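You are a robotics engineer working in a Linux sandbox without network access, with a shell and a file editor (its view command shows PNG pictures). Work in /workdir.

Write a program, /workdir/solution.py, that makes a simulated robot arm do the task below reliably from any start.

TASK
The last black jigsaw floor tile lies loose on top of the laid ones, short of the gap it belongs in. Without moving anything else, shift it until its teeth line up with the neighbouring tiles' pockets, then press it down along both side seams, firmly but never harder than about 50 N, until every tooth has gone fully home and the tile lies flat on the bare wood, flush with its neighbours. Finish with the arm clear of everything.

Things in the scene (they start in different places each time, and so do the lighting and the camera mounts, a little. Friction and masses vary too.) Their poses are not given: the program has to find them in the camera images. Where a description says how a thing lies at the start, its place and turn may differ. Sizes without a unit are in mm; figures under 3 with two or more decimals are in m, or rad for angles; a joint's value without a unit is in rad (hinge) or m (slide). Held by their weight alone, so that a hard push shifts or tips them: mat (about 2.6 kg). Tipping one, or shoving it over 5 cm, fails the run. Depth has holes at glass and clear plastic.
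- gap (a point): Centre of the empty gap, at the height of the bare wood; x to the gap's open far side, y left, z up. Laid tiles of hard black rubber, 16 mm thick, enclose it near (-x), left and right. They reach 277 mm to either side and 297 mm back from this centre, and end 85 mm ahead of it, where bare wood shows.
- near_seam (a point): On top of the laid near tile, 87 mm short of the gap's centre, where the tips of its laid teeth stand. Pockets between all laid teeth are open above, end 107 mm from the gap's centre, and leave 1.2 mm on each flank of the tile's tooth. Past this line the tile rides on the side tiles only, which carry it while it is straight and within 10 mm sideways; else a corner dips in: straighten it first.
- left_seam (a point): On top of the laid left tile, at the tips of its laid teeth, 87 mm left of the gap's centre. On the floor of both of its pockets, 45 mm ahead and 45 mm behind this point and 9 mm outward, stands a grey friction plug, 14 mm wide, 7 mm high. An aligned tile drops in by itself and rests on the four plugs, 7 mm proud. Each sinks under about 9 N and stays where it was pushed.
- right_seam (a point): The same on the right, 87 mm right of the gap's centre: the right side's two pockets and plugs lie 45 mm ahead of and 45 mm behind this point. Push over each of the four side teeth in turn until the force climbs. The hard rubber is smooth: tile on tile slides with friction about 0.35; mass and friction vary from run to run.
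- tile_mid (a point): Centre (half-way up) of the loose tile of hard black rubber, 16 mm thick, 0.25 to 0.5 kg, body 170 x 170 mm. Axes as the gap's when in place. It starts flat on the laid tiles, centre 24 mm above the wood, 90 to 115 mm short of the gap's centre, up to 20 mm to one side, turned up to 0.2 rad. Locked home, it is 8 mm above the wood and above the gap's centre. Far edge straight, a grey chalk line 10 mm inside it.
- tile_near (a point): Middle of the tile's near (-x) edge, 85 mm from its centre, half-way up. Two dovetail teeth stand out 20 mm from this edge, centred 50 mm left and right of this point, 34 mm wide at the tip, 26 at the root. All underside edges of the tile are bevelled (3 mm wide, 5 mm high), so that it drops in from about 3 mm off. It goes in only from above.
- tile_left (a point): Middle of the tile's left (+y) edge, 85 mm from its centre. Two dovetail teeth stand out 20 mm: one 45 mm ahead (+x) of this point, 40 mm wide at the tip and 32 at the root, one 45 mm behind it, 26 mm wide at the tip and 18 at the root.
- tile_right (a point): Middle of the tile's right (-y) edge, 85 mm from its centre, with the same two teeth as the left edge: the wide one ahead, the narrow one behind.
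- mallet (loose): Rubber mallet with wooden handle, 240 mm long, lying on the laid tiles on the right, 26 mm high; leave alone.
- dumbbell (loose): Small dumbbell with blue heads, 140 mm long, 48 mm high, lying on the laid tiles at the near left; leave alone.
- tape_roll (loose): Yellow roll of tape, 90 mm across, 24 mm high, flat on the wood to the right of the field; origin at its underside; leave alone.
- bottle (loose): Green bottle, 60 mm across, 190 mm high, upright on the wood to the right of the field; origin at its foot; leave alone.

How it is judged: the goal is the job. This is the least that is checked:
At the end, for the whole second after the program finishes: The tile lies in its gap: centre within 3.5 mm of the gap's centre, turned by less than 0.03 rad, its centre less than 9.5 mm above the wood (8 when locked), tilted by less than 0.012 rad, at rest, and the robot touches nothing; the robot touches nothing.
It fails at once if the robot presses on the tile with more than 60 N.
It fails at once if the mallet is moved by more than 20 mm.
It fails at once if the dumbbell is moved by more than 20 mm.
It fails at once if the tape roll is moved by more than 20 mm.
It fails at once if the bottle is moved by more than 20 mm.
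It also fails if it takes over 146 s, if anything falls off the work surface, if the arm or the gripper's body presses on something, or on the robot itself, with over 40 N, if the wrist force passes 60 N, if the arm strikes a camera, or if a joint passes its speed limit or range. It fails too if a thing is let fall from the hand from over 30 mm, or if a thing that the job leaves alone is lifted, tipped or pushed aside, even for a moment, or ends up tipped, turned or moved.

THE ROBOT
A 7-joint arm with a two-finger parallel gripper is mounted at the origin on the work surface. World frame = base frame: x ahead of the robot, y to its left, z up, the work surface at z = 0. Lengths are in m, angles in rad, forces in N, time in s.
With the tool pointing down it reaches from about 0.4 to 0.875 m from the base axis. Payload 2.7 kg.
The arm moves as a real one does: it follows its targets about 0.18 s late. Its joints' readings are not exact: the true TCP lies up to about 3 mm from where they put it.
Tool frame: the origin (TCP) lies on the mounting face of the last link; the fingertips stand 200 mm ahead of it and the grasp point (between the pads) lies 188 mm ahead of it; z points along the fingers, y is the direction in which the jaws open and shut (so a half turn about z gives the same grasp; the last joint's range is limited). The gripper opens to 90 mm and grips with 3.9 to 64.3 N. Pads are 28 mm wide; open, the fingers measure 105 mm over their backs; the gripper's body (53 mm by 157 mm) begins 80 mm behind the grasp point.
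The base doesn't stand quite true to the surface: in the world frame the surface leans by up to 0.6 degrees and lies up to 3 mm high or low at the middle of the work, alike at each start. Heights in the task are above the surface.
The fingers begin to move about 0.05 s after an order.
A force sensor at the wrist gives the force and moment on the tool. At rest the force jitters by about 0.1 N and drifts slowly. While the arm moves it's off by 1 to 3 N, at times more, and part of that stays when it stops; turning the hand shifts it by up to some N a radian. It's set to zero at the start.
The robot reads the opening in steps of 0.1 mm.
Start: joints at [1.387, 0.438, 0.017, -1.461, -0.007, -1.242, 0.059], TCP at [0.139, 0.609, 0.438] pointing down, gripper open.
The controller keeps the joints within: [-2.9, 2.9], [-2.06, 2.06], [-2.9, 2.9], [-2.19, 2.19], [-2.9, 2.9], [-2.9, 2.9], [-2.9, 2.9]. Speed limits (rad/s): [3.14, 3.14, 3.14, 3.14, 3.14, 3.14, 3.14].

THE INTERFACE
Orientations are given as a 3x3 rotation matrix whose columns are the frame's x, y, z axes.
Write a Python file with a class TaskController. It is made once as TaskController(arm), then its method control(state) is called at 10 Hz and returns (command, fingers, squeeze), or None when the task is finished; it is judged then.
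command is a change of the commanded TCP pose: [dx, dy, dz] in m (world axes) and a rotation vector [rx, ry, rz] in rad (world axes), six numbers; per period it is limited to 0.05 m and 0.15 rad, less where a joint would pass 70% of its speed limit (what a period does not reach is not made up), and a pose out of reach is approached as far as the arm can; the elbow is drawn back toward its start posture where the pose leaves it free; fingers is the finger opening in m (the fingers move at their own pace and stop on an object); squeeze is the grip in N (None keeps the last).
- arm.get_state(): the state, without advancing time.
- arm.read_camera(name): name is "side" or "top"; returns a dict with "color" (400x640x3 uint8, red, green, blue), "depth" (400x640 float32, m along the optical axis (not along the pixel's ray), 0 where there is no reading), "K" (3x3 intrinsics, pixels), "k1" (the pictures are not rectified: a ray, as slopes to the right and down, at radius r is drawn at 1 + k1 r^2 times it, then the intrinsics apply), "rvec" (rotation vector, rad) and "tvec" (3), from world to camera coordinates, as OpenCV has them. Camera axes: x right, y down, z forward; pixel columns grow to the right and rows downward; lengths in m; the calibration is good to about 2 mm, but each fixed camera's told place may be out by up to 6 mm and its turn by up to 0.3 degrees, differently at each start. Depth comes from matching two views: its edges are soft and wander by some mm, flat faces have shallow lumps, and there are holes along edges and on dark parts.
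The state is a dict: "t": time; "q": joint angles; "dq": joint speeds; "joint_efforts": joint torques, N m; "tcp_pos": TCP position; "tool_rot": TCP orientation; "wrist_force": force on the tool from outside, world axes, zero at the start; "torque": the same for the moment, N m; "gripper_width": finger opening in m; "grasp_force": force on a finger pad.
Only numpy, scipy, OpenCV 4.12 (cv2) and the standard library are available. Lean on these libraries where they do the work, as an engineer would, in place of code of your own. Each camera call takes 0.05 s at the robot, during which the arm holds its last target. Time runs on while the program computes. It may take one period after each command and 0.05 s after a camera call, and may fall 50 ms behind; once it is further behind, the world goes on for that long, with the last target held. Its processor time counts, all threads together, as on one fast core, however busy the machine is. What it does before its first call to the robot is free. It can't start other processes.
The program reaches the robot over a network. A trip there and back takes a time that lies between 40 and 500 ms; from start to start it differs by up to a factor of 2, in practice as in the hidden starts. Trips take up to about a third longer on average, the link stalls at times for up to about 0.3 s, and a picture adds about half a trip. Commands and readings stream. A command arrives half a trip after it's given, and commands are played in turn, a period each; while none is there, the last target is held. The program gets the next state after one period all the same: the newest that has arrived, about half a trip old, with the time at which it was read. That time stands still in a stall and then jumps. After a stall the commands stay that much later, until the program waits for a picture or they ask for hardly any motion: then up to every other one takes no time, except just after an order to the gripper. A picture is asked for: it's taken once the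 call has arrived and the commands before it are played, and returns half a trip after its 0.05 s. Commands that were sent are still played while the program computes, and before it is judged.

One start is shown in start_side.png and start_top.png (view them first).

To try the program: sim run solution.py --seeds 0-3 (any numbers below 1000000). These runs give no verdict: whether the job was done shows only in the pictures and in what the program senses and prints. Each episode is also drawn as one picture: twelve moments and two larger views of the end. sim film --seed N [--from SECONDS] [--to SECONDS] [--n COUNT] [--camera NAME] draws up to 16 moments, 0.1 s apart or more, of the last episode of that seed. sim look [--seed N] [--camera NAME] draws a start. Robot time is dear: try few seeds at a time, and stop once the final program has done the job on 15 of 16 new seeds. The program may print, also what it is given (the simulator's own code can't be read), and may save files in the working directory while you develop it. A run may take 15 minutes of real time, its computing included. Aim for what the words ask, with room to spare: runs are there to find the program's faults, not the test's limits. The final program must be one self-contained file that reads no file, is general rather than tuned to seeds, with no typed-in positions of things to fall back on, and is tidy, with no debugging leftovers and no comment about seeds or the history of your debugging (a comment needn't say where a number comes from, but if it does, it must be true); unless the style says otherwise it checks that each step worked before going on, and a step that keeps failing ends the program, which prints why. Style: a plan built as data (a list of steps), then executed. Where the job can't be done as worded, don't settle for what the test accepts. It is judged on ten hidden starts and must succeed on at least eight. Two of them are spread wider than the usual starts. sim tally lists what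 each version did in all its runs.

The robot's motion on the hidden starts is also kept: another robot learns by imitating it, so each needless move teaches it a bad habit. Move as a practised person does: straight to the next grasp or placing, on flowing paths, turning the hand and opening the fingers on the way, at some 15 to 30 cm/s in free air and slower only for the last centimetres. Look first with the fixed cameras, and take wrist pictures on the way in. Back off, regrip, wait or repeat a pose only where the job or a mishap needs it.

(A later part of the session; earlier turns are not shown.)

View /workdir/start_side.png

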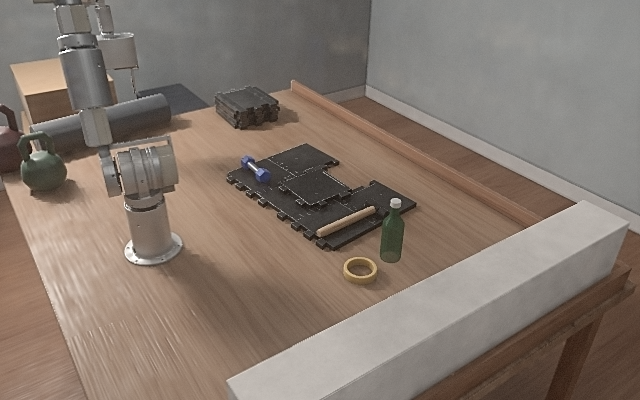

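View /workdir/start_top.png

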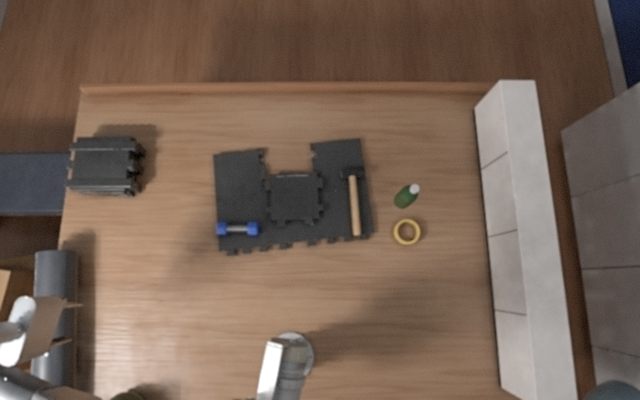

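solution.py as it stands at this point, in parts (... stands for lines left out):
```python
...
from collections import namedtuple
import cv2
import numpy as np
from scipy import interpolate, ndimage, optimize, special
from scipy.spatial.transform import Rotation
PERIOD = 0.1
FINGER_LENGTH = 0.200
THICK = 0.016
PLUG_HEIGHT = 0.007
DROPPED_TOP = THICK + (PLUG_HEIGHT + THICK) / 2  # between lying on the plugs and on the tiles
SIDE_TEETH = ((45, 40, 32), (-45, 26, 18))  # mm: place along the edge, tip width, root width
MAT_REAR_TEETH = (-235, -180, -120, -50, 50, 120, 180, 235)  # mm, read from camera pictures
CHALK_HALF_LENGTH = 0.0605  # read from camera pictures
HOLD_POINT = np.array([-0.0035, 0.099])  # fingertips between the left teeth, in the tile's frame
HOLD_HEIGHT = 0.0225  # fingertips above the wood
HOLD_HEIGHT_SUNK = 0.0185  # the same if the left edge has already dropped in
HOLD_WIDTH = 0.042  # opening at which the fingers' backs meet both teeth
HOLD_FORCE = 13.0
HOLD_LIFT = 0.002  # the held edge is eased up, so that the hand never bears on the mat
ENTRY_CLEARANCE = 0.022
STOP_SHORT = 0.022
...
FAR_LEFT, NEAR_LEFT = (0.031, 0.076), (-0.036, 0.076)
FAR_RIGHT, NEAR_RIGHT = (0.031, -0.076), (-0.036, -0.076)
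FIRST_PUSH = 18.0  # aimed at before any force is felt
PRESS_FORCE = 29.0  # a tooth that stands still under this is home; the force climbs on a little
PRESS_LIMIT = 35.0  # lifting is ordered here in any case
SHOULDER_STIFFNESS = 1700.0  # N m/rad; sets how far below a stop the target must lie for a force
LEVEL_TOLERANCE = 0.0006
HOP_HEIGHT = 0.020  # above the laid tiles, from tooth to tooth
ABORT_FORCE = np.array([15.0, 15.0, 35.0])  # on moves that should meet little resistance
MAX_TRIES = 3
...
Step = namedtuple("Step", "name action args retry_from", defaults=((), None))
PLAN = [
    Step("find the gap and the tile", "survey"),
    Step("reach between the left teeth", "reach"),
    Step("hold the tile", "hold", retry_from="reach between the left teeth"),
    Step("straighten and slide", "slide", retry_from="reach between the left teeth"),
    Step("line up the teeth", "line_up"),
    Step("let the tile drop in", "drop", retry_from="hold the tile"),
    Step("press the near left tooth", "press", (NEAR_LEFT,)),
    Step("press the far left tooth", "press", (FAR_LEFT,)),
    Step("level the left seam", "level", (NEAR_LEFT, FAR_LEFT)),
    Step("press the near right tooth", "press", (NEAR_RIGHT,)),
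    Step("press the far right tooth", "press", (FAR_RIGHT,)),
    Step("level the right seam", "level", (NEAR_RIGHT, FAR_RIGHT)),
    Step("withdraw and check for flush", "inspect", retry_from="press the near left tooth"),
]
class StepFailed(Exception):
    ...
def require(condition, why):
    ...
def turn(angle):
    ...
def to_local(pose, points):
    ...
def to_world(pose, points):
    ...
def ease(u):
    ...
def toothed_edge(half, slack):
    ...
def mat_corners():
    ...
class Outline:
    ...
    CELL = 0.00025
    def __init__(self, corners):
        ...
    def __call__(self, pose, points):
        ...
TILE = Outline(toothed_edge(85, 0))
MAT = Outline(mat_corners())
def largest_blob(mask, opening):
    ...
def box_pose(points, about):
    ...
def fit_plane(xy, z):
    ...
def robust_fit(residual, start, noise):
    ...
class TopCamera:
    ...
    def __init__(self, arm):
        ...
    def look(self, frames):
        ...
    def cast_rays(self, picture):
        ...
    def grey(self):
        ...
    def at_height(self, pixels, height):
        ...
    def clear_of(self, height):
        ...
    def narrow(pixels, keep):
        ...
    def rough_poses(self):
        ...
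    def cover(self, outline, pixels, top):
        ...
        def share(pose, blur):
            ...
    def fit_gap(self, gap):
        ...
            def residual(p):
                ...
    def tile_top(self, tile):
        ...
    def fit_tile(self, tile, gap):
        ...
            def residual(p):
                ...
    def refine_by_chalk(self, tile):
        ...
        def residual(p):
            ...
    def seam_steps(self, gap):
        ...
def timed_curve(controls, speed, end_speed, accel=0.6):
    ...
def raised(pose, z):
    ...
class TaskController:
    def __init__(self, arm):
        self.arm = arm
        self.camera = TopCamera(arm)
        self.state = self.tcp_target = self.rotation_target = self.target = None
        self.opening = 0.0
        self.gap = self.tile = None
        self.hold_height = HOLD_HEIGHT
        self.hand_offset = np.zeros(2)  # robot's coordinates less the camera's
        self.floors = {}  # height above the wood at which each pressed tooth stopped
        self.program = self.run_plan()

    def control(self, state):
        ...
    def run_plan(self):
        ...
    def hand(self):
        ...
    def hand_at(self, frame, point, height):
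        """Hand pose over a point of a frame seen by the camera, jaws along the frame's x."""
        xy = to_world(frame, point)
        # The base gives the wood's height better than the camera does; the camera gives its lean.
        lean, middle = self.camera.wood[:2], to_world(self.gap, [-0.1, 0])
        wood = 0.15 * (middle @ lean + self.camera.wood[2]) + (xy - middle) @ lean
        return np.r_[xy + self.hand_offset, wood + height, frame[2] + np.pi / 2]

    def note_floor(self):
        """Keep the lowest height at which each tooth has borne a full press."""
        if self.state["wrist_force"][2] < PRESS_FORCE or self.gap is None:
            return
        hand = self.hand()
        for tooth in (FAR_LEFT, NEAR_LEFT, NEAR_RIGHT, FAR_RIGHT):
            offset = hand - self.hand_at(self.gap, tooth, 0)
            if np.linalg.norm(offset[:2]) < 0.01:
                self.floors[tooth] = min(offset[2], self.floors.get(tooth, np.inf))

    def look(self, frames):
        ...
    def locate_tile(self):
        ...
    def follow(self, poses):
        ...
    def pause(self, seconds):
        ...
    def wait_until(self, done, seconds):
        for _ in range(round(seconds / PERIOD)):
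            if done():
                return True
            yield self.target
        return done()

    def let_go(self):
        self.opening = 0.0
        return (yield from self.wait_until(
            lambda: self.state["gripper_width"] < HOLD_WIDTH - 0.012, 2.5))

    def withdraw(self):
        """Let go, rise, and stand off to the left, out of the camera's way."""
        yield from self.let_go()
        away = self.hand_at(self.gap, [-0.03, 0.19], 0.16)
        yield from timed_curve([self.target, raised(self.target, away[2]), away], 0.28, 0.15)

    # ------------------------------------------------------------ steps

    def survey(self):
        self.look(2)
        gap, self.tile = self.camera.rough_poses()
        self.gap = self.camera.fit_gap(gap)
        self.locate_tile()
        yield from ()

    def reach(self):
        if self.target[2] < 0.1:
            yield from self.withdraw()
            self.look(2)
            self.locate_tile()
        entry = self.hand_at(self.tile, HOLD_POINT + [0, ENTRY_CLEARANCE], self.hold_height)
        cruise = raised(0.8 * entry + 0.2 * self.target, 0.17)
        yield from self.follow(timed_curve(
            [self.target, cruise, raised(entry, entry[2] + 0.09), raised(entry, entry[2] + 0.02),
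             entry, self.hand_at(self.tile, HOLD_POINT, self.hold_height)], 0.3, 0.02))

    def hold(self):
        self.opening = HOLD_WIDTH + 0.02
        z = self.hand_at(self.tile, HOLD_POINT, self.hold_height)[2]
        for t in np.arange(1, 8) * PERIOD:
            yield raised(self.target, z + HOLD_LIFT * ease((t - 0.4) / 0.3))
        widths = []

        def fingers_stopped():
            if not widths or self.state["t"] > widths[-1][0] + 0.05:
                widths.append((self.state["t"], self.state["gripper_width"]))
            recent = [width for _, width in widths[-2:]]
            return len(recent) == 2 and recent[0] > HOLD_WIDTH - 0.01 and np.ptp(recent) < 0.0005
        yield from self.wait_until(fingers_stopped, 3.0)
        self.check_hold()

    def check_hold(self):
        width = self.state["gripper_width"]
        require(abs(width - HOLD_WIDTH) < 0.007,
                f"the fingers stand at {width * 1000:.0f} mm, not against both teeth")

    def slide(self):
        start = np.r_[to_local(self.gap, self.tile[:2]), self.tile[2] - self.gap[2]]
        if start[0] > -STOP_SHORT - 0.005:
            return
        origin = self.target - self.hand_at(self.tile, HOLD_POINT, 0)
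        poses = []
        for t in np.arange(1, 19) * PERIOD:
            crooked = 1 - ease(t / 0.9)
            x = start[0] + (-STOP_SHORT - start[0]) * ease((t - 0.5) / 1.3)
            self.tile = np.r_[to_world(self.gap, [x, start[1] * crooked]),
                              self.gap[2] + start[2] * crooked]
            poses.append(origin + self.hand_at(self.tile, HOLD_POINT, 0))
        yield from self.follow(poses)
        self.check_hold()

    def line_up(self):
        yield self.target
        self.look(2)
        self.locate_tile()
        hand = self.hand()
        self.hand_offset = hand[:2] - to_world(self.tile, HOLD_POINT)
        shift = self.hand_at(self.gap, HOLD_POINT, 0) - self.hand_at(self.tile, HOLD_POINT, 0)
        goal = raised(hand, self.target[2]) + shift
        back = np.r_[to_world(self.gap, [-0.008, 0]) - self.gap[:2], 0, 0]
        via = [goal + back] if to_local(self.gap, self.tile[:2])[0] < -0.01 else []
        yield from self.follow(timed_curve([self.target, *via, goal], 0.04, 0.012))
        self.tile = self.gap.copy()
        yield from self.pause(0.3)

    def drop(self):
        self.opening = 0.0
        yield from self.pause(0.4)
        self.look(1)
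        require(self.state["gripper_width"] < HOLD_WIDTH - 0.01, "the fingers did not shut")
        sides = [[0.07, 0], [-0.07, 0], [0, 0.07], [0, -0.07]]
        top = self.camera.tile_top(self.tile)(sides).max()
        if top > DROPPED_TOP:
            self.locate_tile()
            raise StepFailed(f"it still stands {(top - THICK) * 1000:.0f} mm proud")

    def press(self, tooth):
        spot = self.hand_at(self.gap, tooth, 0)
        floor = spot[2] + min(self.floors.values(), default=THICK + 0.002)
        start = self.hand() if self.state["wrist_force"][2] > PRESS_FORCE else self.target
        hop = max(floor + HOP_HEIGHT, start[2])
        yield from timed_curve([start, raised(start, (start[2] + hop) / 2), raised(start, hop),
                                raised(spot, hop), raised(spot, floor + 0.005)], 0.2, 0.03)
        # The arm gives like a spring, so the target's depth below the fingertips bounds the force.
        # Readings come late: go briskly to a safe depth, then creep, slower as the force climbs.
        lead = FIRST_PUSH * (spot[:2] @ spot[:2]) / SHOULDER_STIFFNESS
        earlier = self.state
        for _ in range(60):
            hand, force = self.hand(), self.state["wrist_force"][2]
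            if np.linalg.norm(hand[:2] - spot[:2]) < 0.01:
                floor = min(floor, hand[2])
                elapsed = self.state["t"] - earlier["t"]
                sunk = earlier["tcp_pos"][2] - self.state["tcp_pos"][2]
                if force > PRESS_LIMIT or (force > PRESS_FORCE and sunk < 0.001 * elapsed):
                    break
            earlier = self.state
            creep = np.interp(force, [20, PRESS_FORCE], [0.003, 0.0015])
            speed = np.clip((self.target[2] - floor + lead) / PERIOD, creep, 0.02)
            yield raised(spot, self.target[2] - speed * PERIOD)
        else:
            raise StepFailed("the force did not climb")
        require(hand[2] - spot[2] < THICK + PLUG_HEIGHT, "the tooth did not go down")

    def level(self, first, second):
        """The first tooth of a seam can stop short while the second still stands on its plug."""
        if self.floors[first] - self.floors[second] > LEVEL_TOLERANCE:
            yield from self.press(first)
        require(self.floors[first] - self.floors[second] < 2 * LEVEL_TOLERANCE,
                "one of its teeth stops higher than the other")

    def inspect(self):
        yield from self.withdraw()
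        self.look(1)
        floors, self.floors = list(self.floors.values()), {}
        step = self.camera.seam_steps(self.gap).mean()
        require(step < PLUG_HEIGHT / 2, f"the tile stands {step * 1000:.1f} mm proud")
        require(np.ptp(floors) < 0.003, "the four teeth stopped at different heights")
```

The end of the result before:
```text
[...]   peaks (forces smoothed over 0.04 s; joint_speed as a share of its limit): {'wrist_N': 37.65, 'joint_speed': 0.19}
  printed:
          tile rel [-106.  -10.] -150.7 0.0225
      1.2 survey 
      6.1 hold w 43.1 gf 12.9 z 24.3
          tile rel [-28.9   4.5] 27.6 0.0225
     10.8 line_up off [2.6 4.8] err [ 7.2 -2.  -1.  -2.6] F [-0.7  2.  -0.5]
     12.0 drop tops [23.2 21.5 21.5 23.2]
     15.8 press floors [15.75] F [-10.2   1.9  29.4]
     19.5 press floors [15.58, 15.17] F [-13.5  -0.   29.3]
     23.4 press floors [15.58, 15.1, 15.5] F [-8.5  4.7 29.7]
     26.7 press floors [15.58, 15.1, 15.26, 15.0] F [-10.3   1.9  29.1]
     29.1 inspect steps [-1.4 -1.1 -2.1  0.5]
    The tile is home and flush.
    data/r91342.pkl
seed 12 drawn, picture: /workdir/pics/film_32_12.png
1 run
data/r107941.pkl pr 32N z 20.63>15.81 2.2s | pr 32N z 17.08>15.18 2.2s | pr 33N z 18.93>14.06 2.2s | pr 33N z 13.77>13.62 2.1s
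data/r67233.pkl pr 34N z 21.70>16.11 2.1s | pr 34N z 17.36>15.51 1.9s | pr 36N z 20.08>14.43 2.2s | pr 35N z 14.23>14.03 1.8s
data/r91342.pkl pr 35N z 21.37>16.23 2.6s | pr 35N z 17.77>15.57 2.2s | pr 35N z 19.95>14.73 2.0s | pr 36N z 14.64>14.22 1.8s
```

```bash
cd /workdir; python3 - <<'E'
s=open('solution.py').read()
a=s.index('    def let_go('); b=s.index('    def withdraw(')
s=s[:a]+s[b:]
s=s.replace('''        yield from self.let_go()
''','''        self.opening = 0.0
        yield from self.wait_until(self.fingers_free, 2.5)
''')
s=s.replace('''    def note_floor(''','''    def fingers_free(self):
        return self.state["gripper_width"] < HOLD_WIDTH - 0.01

    def check_hold(self):
        width = self.state["gripper_width"]
        require(abs(width - HOLD_WIDTH) < 0.007,
                f"the fingers stand at {width * 1000:.0f} mm, not against both teeth")

    def note_floor(''')
a=s.rindex('    def check_hold('); b=s.index('    def slide(')
s=s[:a]+s[b:]
s=s.replace('require(self.state["gripper_width"] < HOLD_WIDTH - 0.01, "the fingers did not shut")','require(self.fingers_free(), "the fingers did not shut")')
s=s.replace('''            if done():
                return True
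            yield self.target
        return done()
''','''            if done():
                return
            yield self.target
''')
s=s.replace('''        if self.target[2] < 0.1:
''','''        """Swing down beside the tile's left edge and in between its teeth, fingers shut."""
        if self.target[2] < 0.1:  # a second try: the tile may have moved
''')
s=s.replace('''    def hold(self):
''','''    def hold(self):
        """Spread the fingers against both teeth and ease that edge up."""
''').replace('''    def slide(self):
''','''    def slide(self):
        """Straighten and centre the tile first, flowing on into the slide toward the gap."""
''').replace('''    def line_up(self):
        yield self.target
''','''    def line_up(self):
        """Measure the held tile against the gap, which cancels the camera's own error."""
        yield from self.pause(PERIOD)
''').replace('''    def drop(self):
''','''    def drop(self):
        """Shut the fingers and see that all sides of the tile have come down on the plugs."""
''').replace('''    def press(self, tooth):
''','''    def press(self, tooth):
        """Hop to a tooth and push until it stands still under a firm force."""
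''').replace('''    def inspect(self):
''','''    def inspect(self):
        """The camera must see the tile level with the mat, and the presses must agree."""
''').replace('''    def survey(self):
''','''    def survey(self):
        """Look while the arm is still out of the way; this step makes no move."""
''')
open('solution.py','w').write(s)
E
awk 'length>100' solution.py; sed -n '1,68p;262,600p' solution.py
```

```text
        require(np.median(abs(residual(fit))) < 0.004, "the tile's outline does not fit the picture")
"""Lay the last jigsaw floor tile.

The top camera finds the gap and the loose tile.  The shut fingers go between the tile's two
left teeth and spread to hold it.  The hand straightens the tile and slides it to just short of
the gap, the camera measures what is left, and the hand finishes the move and lets the tile drop
in.  The shut fingers then press each of the four side teeth home.

A flat pose is (x, y, turn).  The hand's pose is (x, y, z, yaw) of its fingertips, tool down.
"""
from collections import namedtuple

import cv2
import numpy as np
from scipy import interpolate, ndimage, optimize, special
from scipy.spatial.transform import Rotation

PERIOD = 0.1
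FINGER_LENGTH = 0.200
THICK = 0.016
PLUG_HEIGHT = 0.007
DROPPED_TOP = THICK + (PLUG_HEIGHT + THICK) / 2  # between lying on the plugs and on the tiles
SIDE_TEETH = ((45, 40, 32), (-45, 26, 18))  # mm: place along the edge, tip width, root width
MAT_REAR_TEETH = (-235, -180, -120, -50, 50, 120, 180, 235)  # mm, read from camera pictures
CHALK_HALF_LENGTH = 0.0605  # read from camera pictures

HOLD_POINT = np.array([-0.0035, 0.099])  # fingertips between the left teeth, in the tile's frame
HOLD_HEIGHT = 0.0225  # fingertips above the wood
HOLD_HEIGHT_SUNK = 0.0185  # the same if the left edge has already dropped in
HOLD_WIDTH = 0.042  # opening at which the fingers' backs meet both teeth
HOLD_FORCE = 13.0
HOLD_LIFT = 0.002  # the held edge is eased up, so that the hand never bears on the mat
ENTRY_CLEARANCE = 0.022
STOP_SHORT = 0.022

# Each tooth is pressed at the inner corner of its root.  Pressed further out, the tile pivots
# on its corner and leaves the plug short of home.
FAR_LEFT, NEAR_LEFT = (0.031, 0.076), (-0.036, 0.076)
FAR_RIGHT, NEAR_RIGHT = (0.031, -0.076), (-0.036, -0.076)
FIRST_PUSH = 18.0  # aimed at before any force is felt
PRESS_FORCE = 29.0  # a tooth that stands still under this is home; the force climbs on a little
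PRESS_LIMIT = 35.0  # lifting is ordered here in any case
SHOULDER_STIFFNESS = 1700.0  # N m/rad; sets how far below a stop the target must lie for a force
LEVEL_TOLERANCE = 0.0006
HOP_HEIGHT = 0.020  # above the laid tiles, from tooth to tooth
ABORT_FORCE = np.array([15.0, 15.0, 35.0])  # on moves that should meet little resistance
MAX_TRIES = 3

# A step that fails is tried again from the step named in `retry_from`, or else from itself.
Step = namedtuple("Step", "name action args retry_from", defaults=((), None))
PLAN = [
    Step("find the gap and the tile", "survey"),
    Step("reach between the left teeth", "reach"),
    Step("hold the tile", "hold", retry_from="reach between the left teeth"),
    Step("straighten and slide", "slide", retry_from="reach between the left teeth"),
    Step("line up the teeth", "line_up"),
    Step("let the tile drop in", "drop", retry_from="hold the tile"),
    Step("press the near left tooth", "press", (NEAR_LEFT,)),
    Step("press the far left tooth", "press", (FAR_LEFT,)),
    Step("level the left seam", "level", (NEAR_LEFT, FAR_LEFT)),
    Step("press the near right tooth", "press", (NEAR_RIGHT,)),
    Step("press the far right tooth", "press", (FAR_RIGHT,)),
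    Step("level the right seam", "level", (NEAR_RIGHT, FAR_RIGHT)),
    Step("withdraw and check for flush", "inspect", retry_from="press the near left tooth"),
]


class StepFailed(Exception):
    """A step's check did not hold; the message says why."""
        local = to_local(tile, self.at_height(usable, 1.5 * THICK))
        inner = abs(local).max(1) < 0.065
        require(inner.sum() > 300, "the tile is hidden from the camera")
        plane = fit_plane(local[inner], self.height[usable][inner])
        return lambda points: np.asarray(points) @ plane[:2] + plane[2]

    def fit_tile(self, tile, gap):
        usable = self.clear_of(3 * THICK)
        for band, blur in ((0.025, 0.007), (0.011, 0.0037)):
            pixels = self.narrow(usable, abs(TILE(tile, self.at_height(usable, 2 * THICK))) < band)
            top = self.tile_top(tile)(to_local(tile, self.at_height(pixels, 2 * THICK)))
            below = THICK * self.cover(MAT, pixels, THICK)(gap, blur)
            cover, seen = self.cover(TILE, pixels, top), self.height[pixels]

            def residual(p):
                return below + p[3] + (top - below + p[4]) * cover(p[:3], blur) - seen
            fit = robust_fit(residual, np.r_[tile, 0, 0], 0.004)
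            tile = fit[:3]
        require(np.median(abs(residual(fit))) < 0.004, "the tile's outline does not fit the picture")
        return self.refine_by_chalk(tile)

    def refine_by_chalk(self, tile):
        """Average the pose with that of the chalk line, if the line shows where it should."""
        usable = self.clear_of(3 * THICK)
        points = self.at_height(usable, self.tile_top(tile)([0.075, 0]))
        x, y = to_local(tile, points).T
        strip = (x > 0.060) & (x < 0.080) & (abs(y) < 0.076)
        points, seen = points[strip], self.colour[usable][strip].mean(1)
        if len(seen) < 150:
            return tile

        def residual(p):
            x, y = to_local(p[:3], points).T
            rubber, slope, chalk, blur, half_length = p[3:]
            line = np.exp(-0.5 * ((x - 0.075) / blur) ** 2)
            line *= special.ndtr((half_length - abs(y)) / blur)
            return rubber + slope * y + chalk * line - seen
        start = np.r_[tile, seen.min(), 0, np.ptp(seen), 0.004, CHALK_HALF_LENGTH]
        fit = robust_fit(residual, start, 8)
        whole = fit[5] > 10 and abs(fit[7] - CHALK_HALF_LENGTH) < 0.003
        agrees = (abs(fit[:3] - tile) < [0.004, 0.004, 0.03]).all()
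        return (tile + fit[:3]) / 2 if whole and agrees else tile

    def seam_steps(self, gap):
        """How far the tile stands above its neighbour at each side tooth."""
        usable = self.clear_of(3 * THICK)
        x, y = to_local(gap, self.at_height(usable, THICK)).T
        height = self.height[usable]
        steps = []
        for ahead in (0.045, -0.045):
            for side in (1, -1):
                patches = [height[(abs(x - ahead) < 0.03) & (abs(side * y - out) < 0.016)]
                           for out in (0.06, 0.13)]
                require(min(map(len, patches)) > 20, "a seam is hidden from the camera")
                steps.append(np.median(patches[0]) - np.median(patches[1]))
        return np.array(steps)


# ---------------------------------------------------------------- motion

def timed_curve(controls, speed, end_speed, accel=0.6):
    """Hand poses, one per period, on a spline that rounds the corners of the control polygon."""
    controls = np.array(controls)
    degree = min(2, len(controls) - 1)
    knots = np.r_[[0] * degree, np.linspace(0, 1, len(controls) - degree + 1), [1] * degree]
    poses = interpolate.BSpline(knots, controls, degree)(np.linspace(0, 1, 300))
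    moves = np.diff(poses, axis=0) * [1, 1, 1, 0.15]
    lengths = np.linalg.norm(moves, axis=1) + 1e-9
    bend = np.linalg.norm(np.diff(moves / lengths[:, None], axis=0), axis=1) / lengths[1:]
    along = np.r_[0, np.cumsum(lengths)]
    limit = np.r_[0, np.sqrt(accel / (bend + 1e-6)), 0]
    limit = np.minimum(limit, np.minimum(speed, end_speed + 3 * (along[-1] - along)))
    speeds = np.sqrt((limit ** 2 + 2 * accel * abs(along[:, None] - along)).min(1))
    times = np.r_[0, np.cumsum(2 * lengths / (speeds[1:] + speeds[:-1]))]
    ticks = np.linspace(0, times[-1], int(times[-1] / PERIOD) + 2)[1:]
    return interpolate.make_interp_spline(times, poses, k=1)(ticks)


def raised(pose, z):
    return np.r_[pose[:2], z, pose[3]]


class TaskController:
    def __init__(self, arm):
        self.arm = arm
        self.camera = TopCamera(arm)
        self.state = self.tcp_target = self.rotation_target = self.target = None
        self.opening = 0.0
        self.gap = self.tile = None
        self.hold_height = HOLD_HEIGHT
        self.hand_offset = np.zeros(2)  # robot's coordinates less the camera's
        self.floors = {}  # height above the wood at which each pressed tooth stopped
        self.program = self.run_plan()

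    def control(self, state):
        self.state = state
        if self.target is None:
            self.tcp_target = np.array(state["tcp_pos"])
            self.rotation_target = Rotation.from_matrix(state["tool_rot"])
            self.target = self.hand()
        self.note_floor()
        pose = next(self.program, None)
        if pose is None:
            return None
        tcp = pose[:3] + [0, 0, FINGER_LENGTH]
        rotation = Rotation.from_euler("xz", [np.pi, pose[3]])
        command = np.r_[tcp - self.tcp_target, (rotation * self.rotation_target.inv()).as_rotvec()]
        self.target, self.tcp_target, self.rotation_target = np.array(pose), tcp, rotation
        return command, self.opening, HOLD_FORCE

    def run_plan(self):
        names = [step.name for step in PLAN]
        failures = dict.fromkeys(names, 0)
        index = 0
        while index < len(PLAN):
            step = PLAN[index]
            try:
                yield from getattr(self, step.action)(*step.args)
                index += 1
            except StepFailed as why:
                failures[step.name] += 1
                print(f"Could not {step.name}: {why}.")
                if failures[step.name] == MAX_TRIES:
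                    print(f"Giving up after {MAX_TRIES} tries.")
                    if self.gap is not None:
                        yield from self.withdraw()
                    return
                index = names.index(step.retry_from or step.name)
        print("The tile is home and flush.")

    # ------------------------------------------------------------ helpers

    def hand(self):
        """The hand's pose as last read."""
        rotation = self.state["tool_rot"]
        tip = self.state["tcp_pos"] + FINGER_LENGTH * rotation[:, 2]
        return np.r_[tip, np.arctan2(rotation[1, 0], rotation[0, 0])]

    def hand_at(self, frame, point, height):
        """Hand pose over a point of a frame seen by the camera, jaws along the frame's x."""
        xy = to_world(frame, point)
        # The base gives the wood's height better than the camera does; the camera gives its lean.
        lean, middle = self.camera.wood[:2], to_world(self.gap, [-0.1, 0])
        wood = 0.15 * (middle @ lean + self.camera.wood[2]) + (xy - middle) @ lean
        return np.r_[xy + self.hand_offset, wood + height, frame[2] + np.pi / 2]

    def fingers_free(self):
        return self.state["gripper_width"] < HOLD_WIDTH - 0.01

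    def check_hold(self):
        width = self.state["gripper_width"]
        require(abs(width - HOLD_WIDTH) < 0.007,
                f"the fingers stand at {width * 1000:.0f} mm, not against both teeth")

    def note_floor(self):
        """Keep the lowest height at which each tooth has borne a full press."""
        if self.state["wrist_force"][2] < PRESS_FORCE or self.gap is None:
            return
        hand = self.hand()
        for tooth in (FAR_LEFT, NEAR_LEFT, NEAR_RIGHT, FAR_RIGHT):
            offset = hand - self.hand_at(self.gap, tooth, 0)
            if np.linalg.norm(offset[:2]) < 0.01:
                self.floors[tooth] = min(offset[2], self.floors.get(tooth, np.inf))

    def look(self, frames):
        self.camera.look(frames)
        self.state = self.arm.get_state()

    def locate_tile(self):
        self.tile = self.camera.fit_tile(self.tile, self.gap)
        sunk = self.camera.tile_top(self.tile)([0, 0.07]) < DROPPED_TOP
        self.hold_height = HOLD_HEIGHT_SUNK if sunk else HOLD_HEIGHT

    def follow(self, poses):
        """Play a path that should meet little resistance."""
        for pose in poses:
            force = self.state["wrist_force"]
            if (abs(force) > ABORT_FORCE).any():
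                yield self.hand()
                raise StepFailed(f"the hand met {np.linalg.norm(force):.0f} N on the way")
            yield pose

    def pause(self, seconds):
        yield from [self.target] * round(seconds / PERIOD)

    def wait_until(self, done, seconds):
        for _ in range(round(seconds / PERIOD)):
            if done():
                return
            yield self.target

    def withdraw(self):
        """Let go, rise, and stand off to the left, out of the camera's way."""
        self.opening = 0.0
        yield from self.wait_until(self.fingers_free, 2.5)
        away = self.hand_at(self.gap, [-0.03, 0.19], 0.16)
        yield from timed_curve([self.target, raised(self.target, away[2]), away], 0.28, 0.15)

    # ------------------------------------------------------------ steps

    def survey(self):
        """Look while the arm is still out of the way; this step makes no move."""
        self.look(2)
        gap, self.tile = self.camera.rough_poses()
        self.gap = self.camera.fit_gap(gap)
        self.locate_tile()
        yield from ()

    def reach(self):
        """Swing down beside the tile's left edge and in between its teeth, fingers shut."""
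        if self.target[2] < 0.1:  # a second try: the tile may have moved
            yield from self.withdraw()
            self.look(2)
            self.locate_tile()
        entry = self.hand_at(self.tile, HOLD_POINT + [0, ENTRY_CLEARANCE], self.hold_height)
        cruise = raised(0.8 * entry + 0.2 * self.target, 0.17)
        yield from self.follow(timed_curve(
            [self.target, cruise, raised(entry, entry[2] + 0.09), raised(entry, entry[2] + 0.02),
             entry, self.hand_at(self.tile, HOLD_POINT, self.hold_height)], 0.3, 0.02))

    def hold(self):
        """Spread the fingers against both teeth and ease that edge up."""
        self.opening = HOLD_WIDTH + 0.02
        z = self.hand_at(self.tile, HOLD_POINT, self.hold_height)[2]
        for t in np.arange(1, 8) * PERIOD:
            yield raised(self.target, z + HOLD_LIFT * ease((t - 0.4) / 0.3))
        widths = []

        def fingers_stopped():
            if not widths or self.state["t"] > widths[-1][0] + 0.05:
                widths.append((self.state["t"], self.state["gripper_width"]))
            recent = [width for _, width in widths[-2:]]
            return len(recent) == 2 and recent[0] > HOLD_WIDTH - 0.01 and np.ptp(recent) < 0.0005
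        yield from self.wait_until(fingers_stopped, 3.0)
        self.check_hold()

    def slide(self):
        """Straighten and centre the tile first, flowing on into the slide toward the gap."""
        start = np.r_[to_local(self.gap, self.tile[:2]), self.tile[2] - self.gap[2]]
        if start[0] > -STOP_SHORT - 0.005:
            return
        origin = self.target - self.hand_at(self.tile, HOLD_POINT, 0)
        poses = []
        for t in np.arange(1, 19) * PERIOD:
            crooked = 1 - ease(t / 0.9)
            x = start[0] + (-STOP_SHORT - start[0]) * ease((t - 0.5) / 1.3)
            self.tile = np.r_[to_world(self.gap, [x, start[1] * crooked]),
                              self.gap[2] + start[2] * crooked]
            poses.append(origin + self.hand_at(self.tile, HOLD_POINT, 0))
        yield from self.follow(poses)
        self.check_hold()

    def line_up(self):
        """Measure the held tile against the gap, which cancels the camera's own error."""
        yield from self.pause(PERIOD)
        self.look(2)
        self.locate_tile()
        hand = self.hand()
        self.hand_offset = hand[:2] - to_world(self.tile, HOLD_POINT)
        shift = self.hand_at(self.gap, HOLD_POINT, 0) - self.hand_at(self.tile, HOLD_POINT, 0)
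        goal = raised(hand, self.target[2]) + shift
        back = np.r_[to_world(self.gap, [-0.008, 0]) - self.gap[:2], 0, 0]
        via = [goal + back] if to_local(self.gap, self.tile[:2])[0] < -0.01 else []
        yield from self.follow(timed_curve([self.target, *via, goal], 0.04, 0.012))
        self.tile = self.gap.copy()
        yield from self.pause(0.3)

    def drop(self):
        """Shut the fingers and see that all sides of the tile have come down on the plugs."""
        self.opening = 0.0
        yield from self.pause(0.4)
        self.look(1)
        require(self.fingers_free(), "the fingers did not shut")
        sides = [[0.07, 0], [-0.07, 0], [0, 0.07], [0, -0.07]]
        top = self.camera.tile_top(self.tile)(sides).max()
        if top > DROPPED_TOP:
            self.locate_tile()
            raise StepFailed(f"it still stands {(top - THICK) * 1000:.0f} mm proud")

    def press(self, tooth):
        """Hop to a tooth and push until it stands still under a firm force."""
        spot = self.hand_at(self.gap, tooth, 0)
        floor = spot[2] + min(self.floors.values(), default=THICK + 0.002)
        start = self.hand() if self.state["wrist_force"][2] > PRESS_FORCE else self.target
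        hop = max(floor + HOP_HEIGHT, start[2])
        yield from timed_curve([start, raised(start, (start[2] + hop) / 2), raised(start, hop),
                                raised(spot, hop), raised(spot, floor + 0.005)], 0.2, 0.03)
        # The arm gives like a spring, so the target's depth below the fingertips bounds the force.
        # Readings come late: go briskly to a safe depth, then creep, slower as the force climbs.
        lead = FIRST_PUSH * (spot[:2] @ spot[:2]) / SHOULDER_STIFFNESS
        earlier = self.state
        for _ in range(60):
            hand, force = self.hand(), self.state["wrist_force"][2]
            if np.linalg.norm(hand[:2] - spot[:2]) < 0.01:
                floor = min(floor, hand[2])
                elapsed = self.state["t"] - earlier["t"]
                sunk = earlier["tcp_pos"][2] - self.state["tcp_pos"][2]
                if force > PRESS_LIMIT or (force > PRESS_FORCE and sunk < 0.001 * elapsed):
                    break
            earlier = self.state
            creep = np.interp(force, [20, PRESS_FORCE], [0.003, 0.0015])
            speed = np.clip((self.target[2] - floor + lead) / PERIOD, creep, 0.02)
            yield raised(spot, self.target[2] - speed * PERIOD)
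        else:
            raise StepFailed("the force did not climb")
        require(hand[2] - spot[2] < THICK + PLUG_HEIGHT, "the tooth did not go down")

    def level(self, first, second):
        """The first tooth of a seam can stop short while the second still stands on its plug."""
        if self.floors[first] - self.floors[second] > LEVEL_TOLERANCE:
            yield from self.press(first)
        require(self.floors[first] - self.floors[second] < 2 * LEVEL_TOLERANCE,
                "one of its teeth stops higher than the other")

    def inspect(self):
        """The camera must see the tile level with the mat, and the presses must agree."""
        yield from self.withdraw()
        self.look(1)
        floors, self.floors = list(self.floors.values()), {}
        step = self.camera.seam_steps(self.gap).mean()
        require(step < PLUG_HEIGHT / 2, f"the tile stands {step * 1000:.1f} mm proud")
        require(np.ptp(floors) < 0.003, "the four teeth stopped at different heights")
```

```bash
cd /workdir; python3 - <<'E'
s=open('solution.py').read()
s=s.replace('''            self.tile = np.r_[to_world(self.gap, [x, start[1] * crooked]),
                              self.gap[2] + start[2] * crooked]
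            poses.append(origin + self.hand_at(self.tile, HOLD_POINT, 0))
        yield from self.follow(poses)
''','''            tiles.append(np.r_[to_world(self.gap, [x, start[1] * crooked]),
                               self.gap[2] + start[2] * crooked])
        poses = np.array([origin + self.hand_at(tile, HOLD_POINT, 0) for tile in tiles])
        try:
            yield from self.follow(poses)
        finally:  # however far the hand got, the tile went with it
            self.tile = tiles[np.linalg.norm(poses - self.target, axis=1).argmin()]
''').replace("        poses = []\n","        tiles = []\n")
s=s.replace("for _ in range(60):","for _ in range(90):").replace("so that the hand never bears on the mat","to keep the hand from bearing on the mat")
s=s.replace('''        require(np.median(abs(residual(fit))) < 0.004, "the tile's''','''        require(np.median(abs(residual(fit))) < 0.004,
                "the tile's''')
open('solution.py','w').write(s)
E
sim run solution.py --seeds 100-107
```

```text
seed 100: ran (31.75 s, 0.26 s of it while the program computed)
  peaks (forces smoothed over 0.04 s; joint_speed as a share of its limit): {'wrist_N': 41.69, 'joint_speed': 0.25}
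  printed:
    The tile is home and flush.
seed 101: ran (31.36 s, 0.26 s of it while the program computed)
  peaks (forces smoothed over 0.04 s; joint_speed as a share of its limit): {'wrist_N': 41.32, 'joint_speed': 0.22}
  printed:
    The tile is home and flush.
seed 102: ran (29.42 s, 0.24 s of it while the program computed)
  peaks (forces smoothed over 0.04 s; joint_speed as a share of its limit): {'wrist_N': 37.19, 'joint_speed': 0.23}
  printed:
    The tile is home and flush.
seed 103: ran (30.5 s, 0.23 s of it while the program computed)
  peaks (forces smoothed over 0.04 s; joint_speed as a share of its limit): {'wrist_N': 38.7, 'joint_speed': 0.27}
  printed:
    The tile is home and flush.
seed 104: ran (30.18 s, 0.25 s of it while the program computed)
  peaks (forces smoothed over 0.04 s; joint_speed as a share of its limit): {'wrist_N': 38.86, 'joint_speed': 0.2}
  printed:
    The tile is home and flush.
seed 105: ran (31.78 s, 0.23 s of it while the program computed)
  peaks (forces smoothed over 0.04 s; joint_speed as a share of its limit): {'wrist_N': 43.42, 'joint_speed': 0.23}
  printed:
    The tile is home and flush.
seed 106: ran (30.05 s, 0.24 s of it while the program computed)
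  peaks (forces smoothed over 0.04 s; joint_speed as a share of its limit): {'wrist_N': 38.51, 'joint_speed': 0.21}
  printed:
    The tile is home and flush.
seed 107: ran (30.99 s, 0.23 s of it while the program computed)
  peaks (forces smoothed over 0.04 s; joint_speed as a share of its limit): {'wrist_N': 39.5, 'joint_speed': 0.3}
  printed:
    The tile is home and flush.
seed 100 drawn, picture: /workdir/pics/film_40_100.png
seed 101 drawn, picture: /workdir/pics/film_40_101.png
seed 102 drawn, picture: /workdir/pics/film_40_102.png
seed 103 drawn, picture: /workdir/pics/film_40_103.png
seed 104 drawn, picture: /workdir/pics/film_40_104.png
seed 105 drawn, picture: /workdir/pics/film_40_105.png
seed 106 drawn, picture: /workdir/pics/film_40_106.png
seed 107 drawn, picture: /workdir/pics/film_40_107.png
8 run
```

```bash
cd /workdir; sim run solution.py --seeds 108-115 | grep -v drawn; sim tally | tail -4; python3 - <<'E'
import cv2,glob,numpy as np
t=[]
for s in range(100,116):
    im=cv2.imread(glob.glob('pics/film_*_%d.png'%s)[0]); c=im[675+80:675+300,600+190:600+480]
    c=cv2.resize((255*(c/255.)**.7).astype(np.uint8),None,fx=1.65,fy=1.65,interpolation=cv2.INTER_CUBIC); cv2.putText(c,str(s),(5,20),0,.7,(0,255,255),2); t.append(c)
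cv2.imwrite('r.png',np.vstack([np.hstack(t[i:i+4]) for i in range(0,16,4)]))
E
```

View /workdir/r.png

View /workdir/pics/film_40_105.png

```text
seed 108: ran (30.33 s, 0.25 s of it while the program computed)
  peaks (forces smoothed over 0.04 s; joint_speed as a share of its limit): {'wrist_N': 36.97, 'joint_speed': 0.27}
  printed:
    The tile is home and flush.
seed 109: ran (33.18 s, 0.27 s of it while the program computed)
  peaks (forces smoothed over 0.04 s; joint_speed as a share of its limit): {'wrist_N': 41.13, 'joint_speed': 0.21}
  printed:
    The tile is home and flush.
seed 110: ran (30.47 s, 0.27 s of it while the program computed)
  peaks (forces smoothed over 0.04 s; joint_speed as a share of its limit): {'wrist_N': 37.47, 'joint_speed': 0.24}
  printed:
    The tile is home and flush.
seed 111: ran (29.25 s, 0.24 s of it while the program computed)
  peaks (forces smoothed over 0.04 s; joint_speed as a share of its limit): {'wrist_N': 39.81, 'joint_speed': 0.29}
  printed:
    The tile is home and flush.
seed 112: ran (32.62 s, 0.28 s of it while the program computed)
  peaks (forces smoothed over 0.04 s; joint_speed as a share of its limit): {'wrist_N': 43.36, 'joint_speed': 0.2}
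  printed:
    The tile is home and flush.
seed 113: ran (32.43 s, 0.23 s of it while the program computed)
  peaks (forces smoothed over 0.04 s; joint_speed as a share of its limit): {'wrist_N': 37.01, 'joint_speed': 0.21}
  printed:
    The tile is home and flush.
seed 114: ran (33.09 s, 0.29 s of it while the program computed)
  peaks (forces smoothed over 0.04 s; joint_speed as a share of its limit): {'wrist_N': 42.03, 'joint_speed': 0.28}
  printed:
    The tile is home and flush.
seed 115: ran (31.28 s, 0.23 s of it while the program computed)
  peaks (forces smoothed over 0.04 s; joint_speed as a share of its limit): {'wrist_N': 37.69, 'joint_speed': 0.26}
  printed:
    The tile is home and flush.
8 run
version 10, dev.py: 1 runs, on seeds 10; peak wrist force 38 N, highest fall 2 mm, largest shift of a thing to be left alone 0 mm
version 11, dev.py: 1 runs, on seeds 11; peak wrist force 38 N, highest fall 0 mm, largest shift of a thing to be left alone 0 mm
version 12, dev.py: 1 runs, on seeds 12; peak wrist force 38 N, highest fall 2 mm, largest shift of a thing to be left alone 0 mm
version 13, solution.py as it stands: 16 runs, on seeds 100-115; peak wrist force 43 N, highest fall 2 mm, largest shift of a thing to be left alone 0 mm
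```

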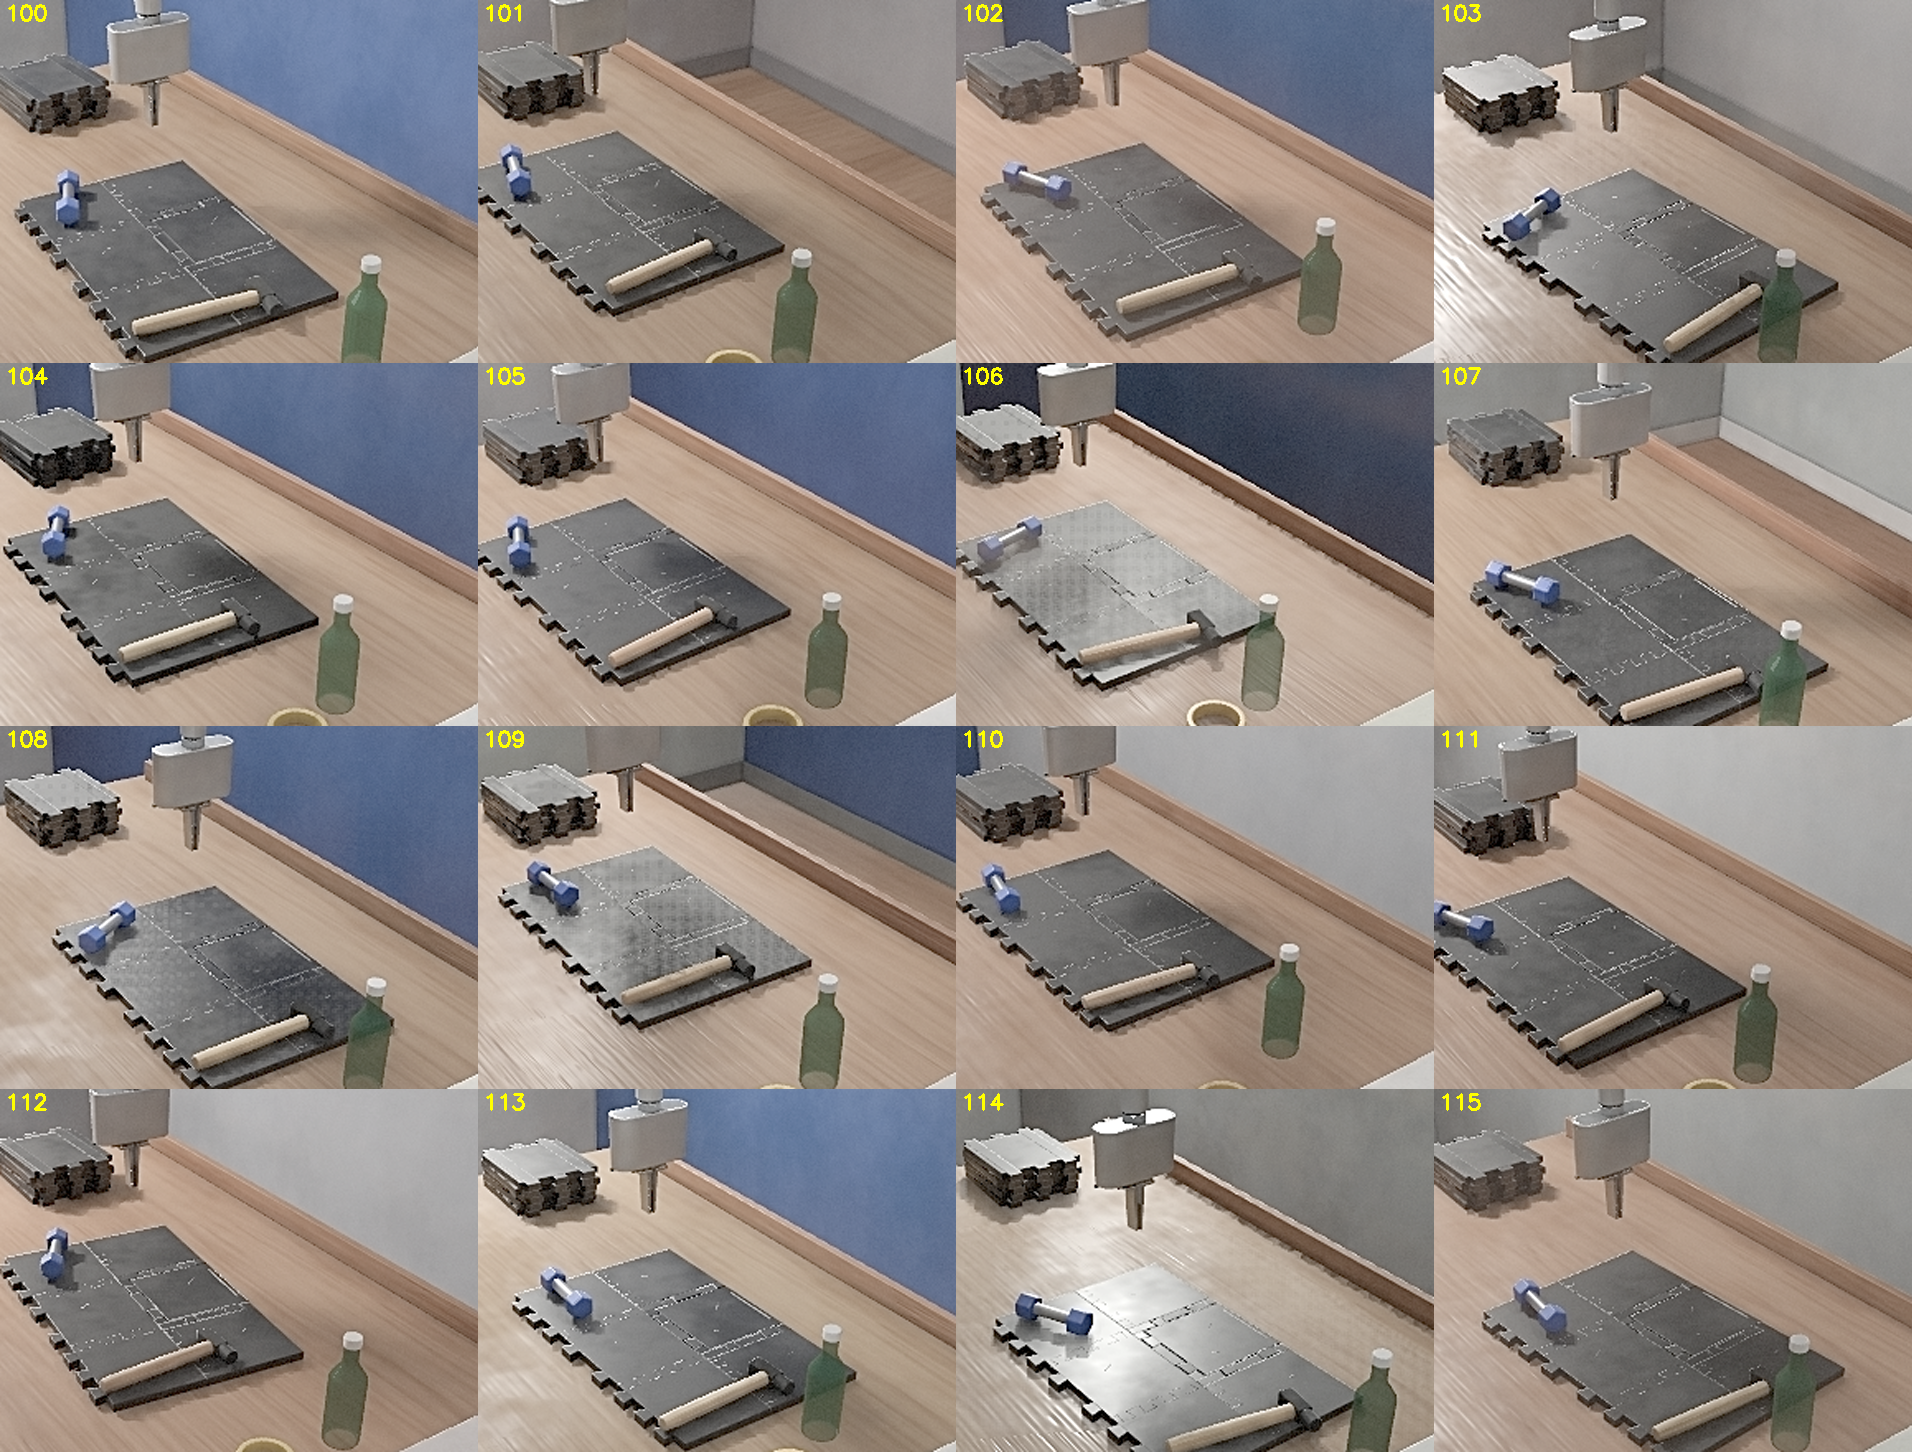

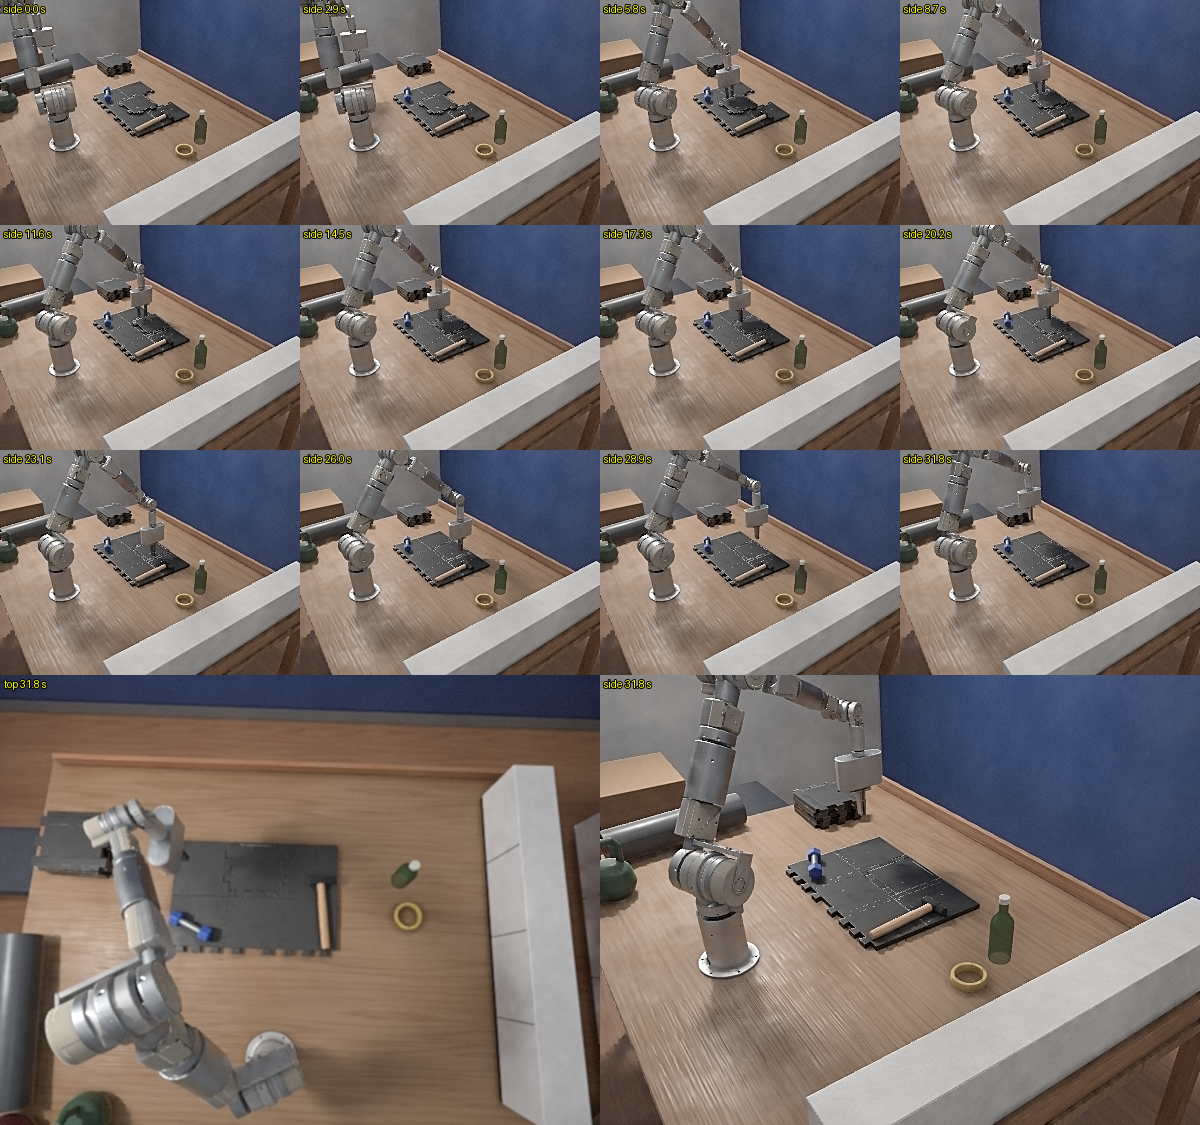

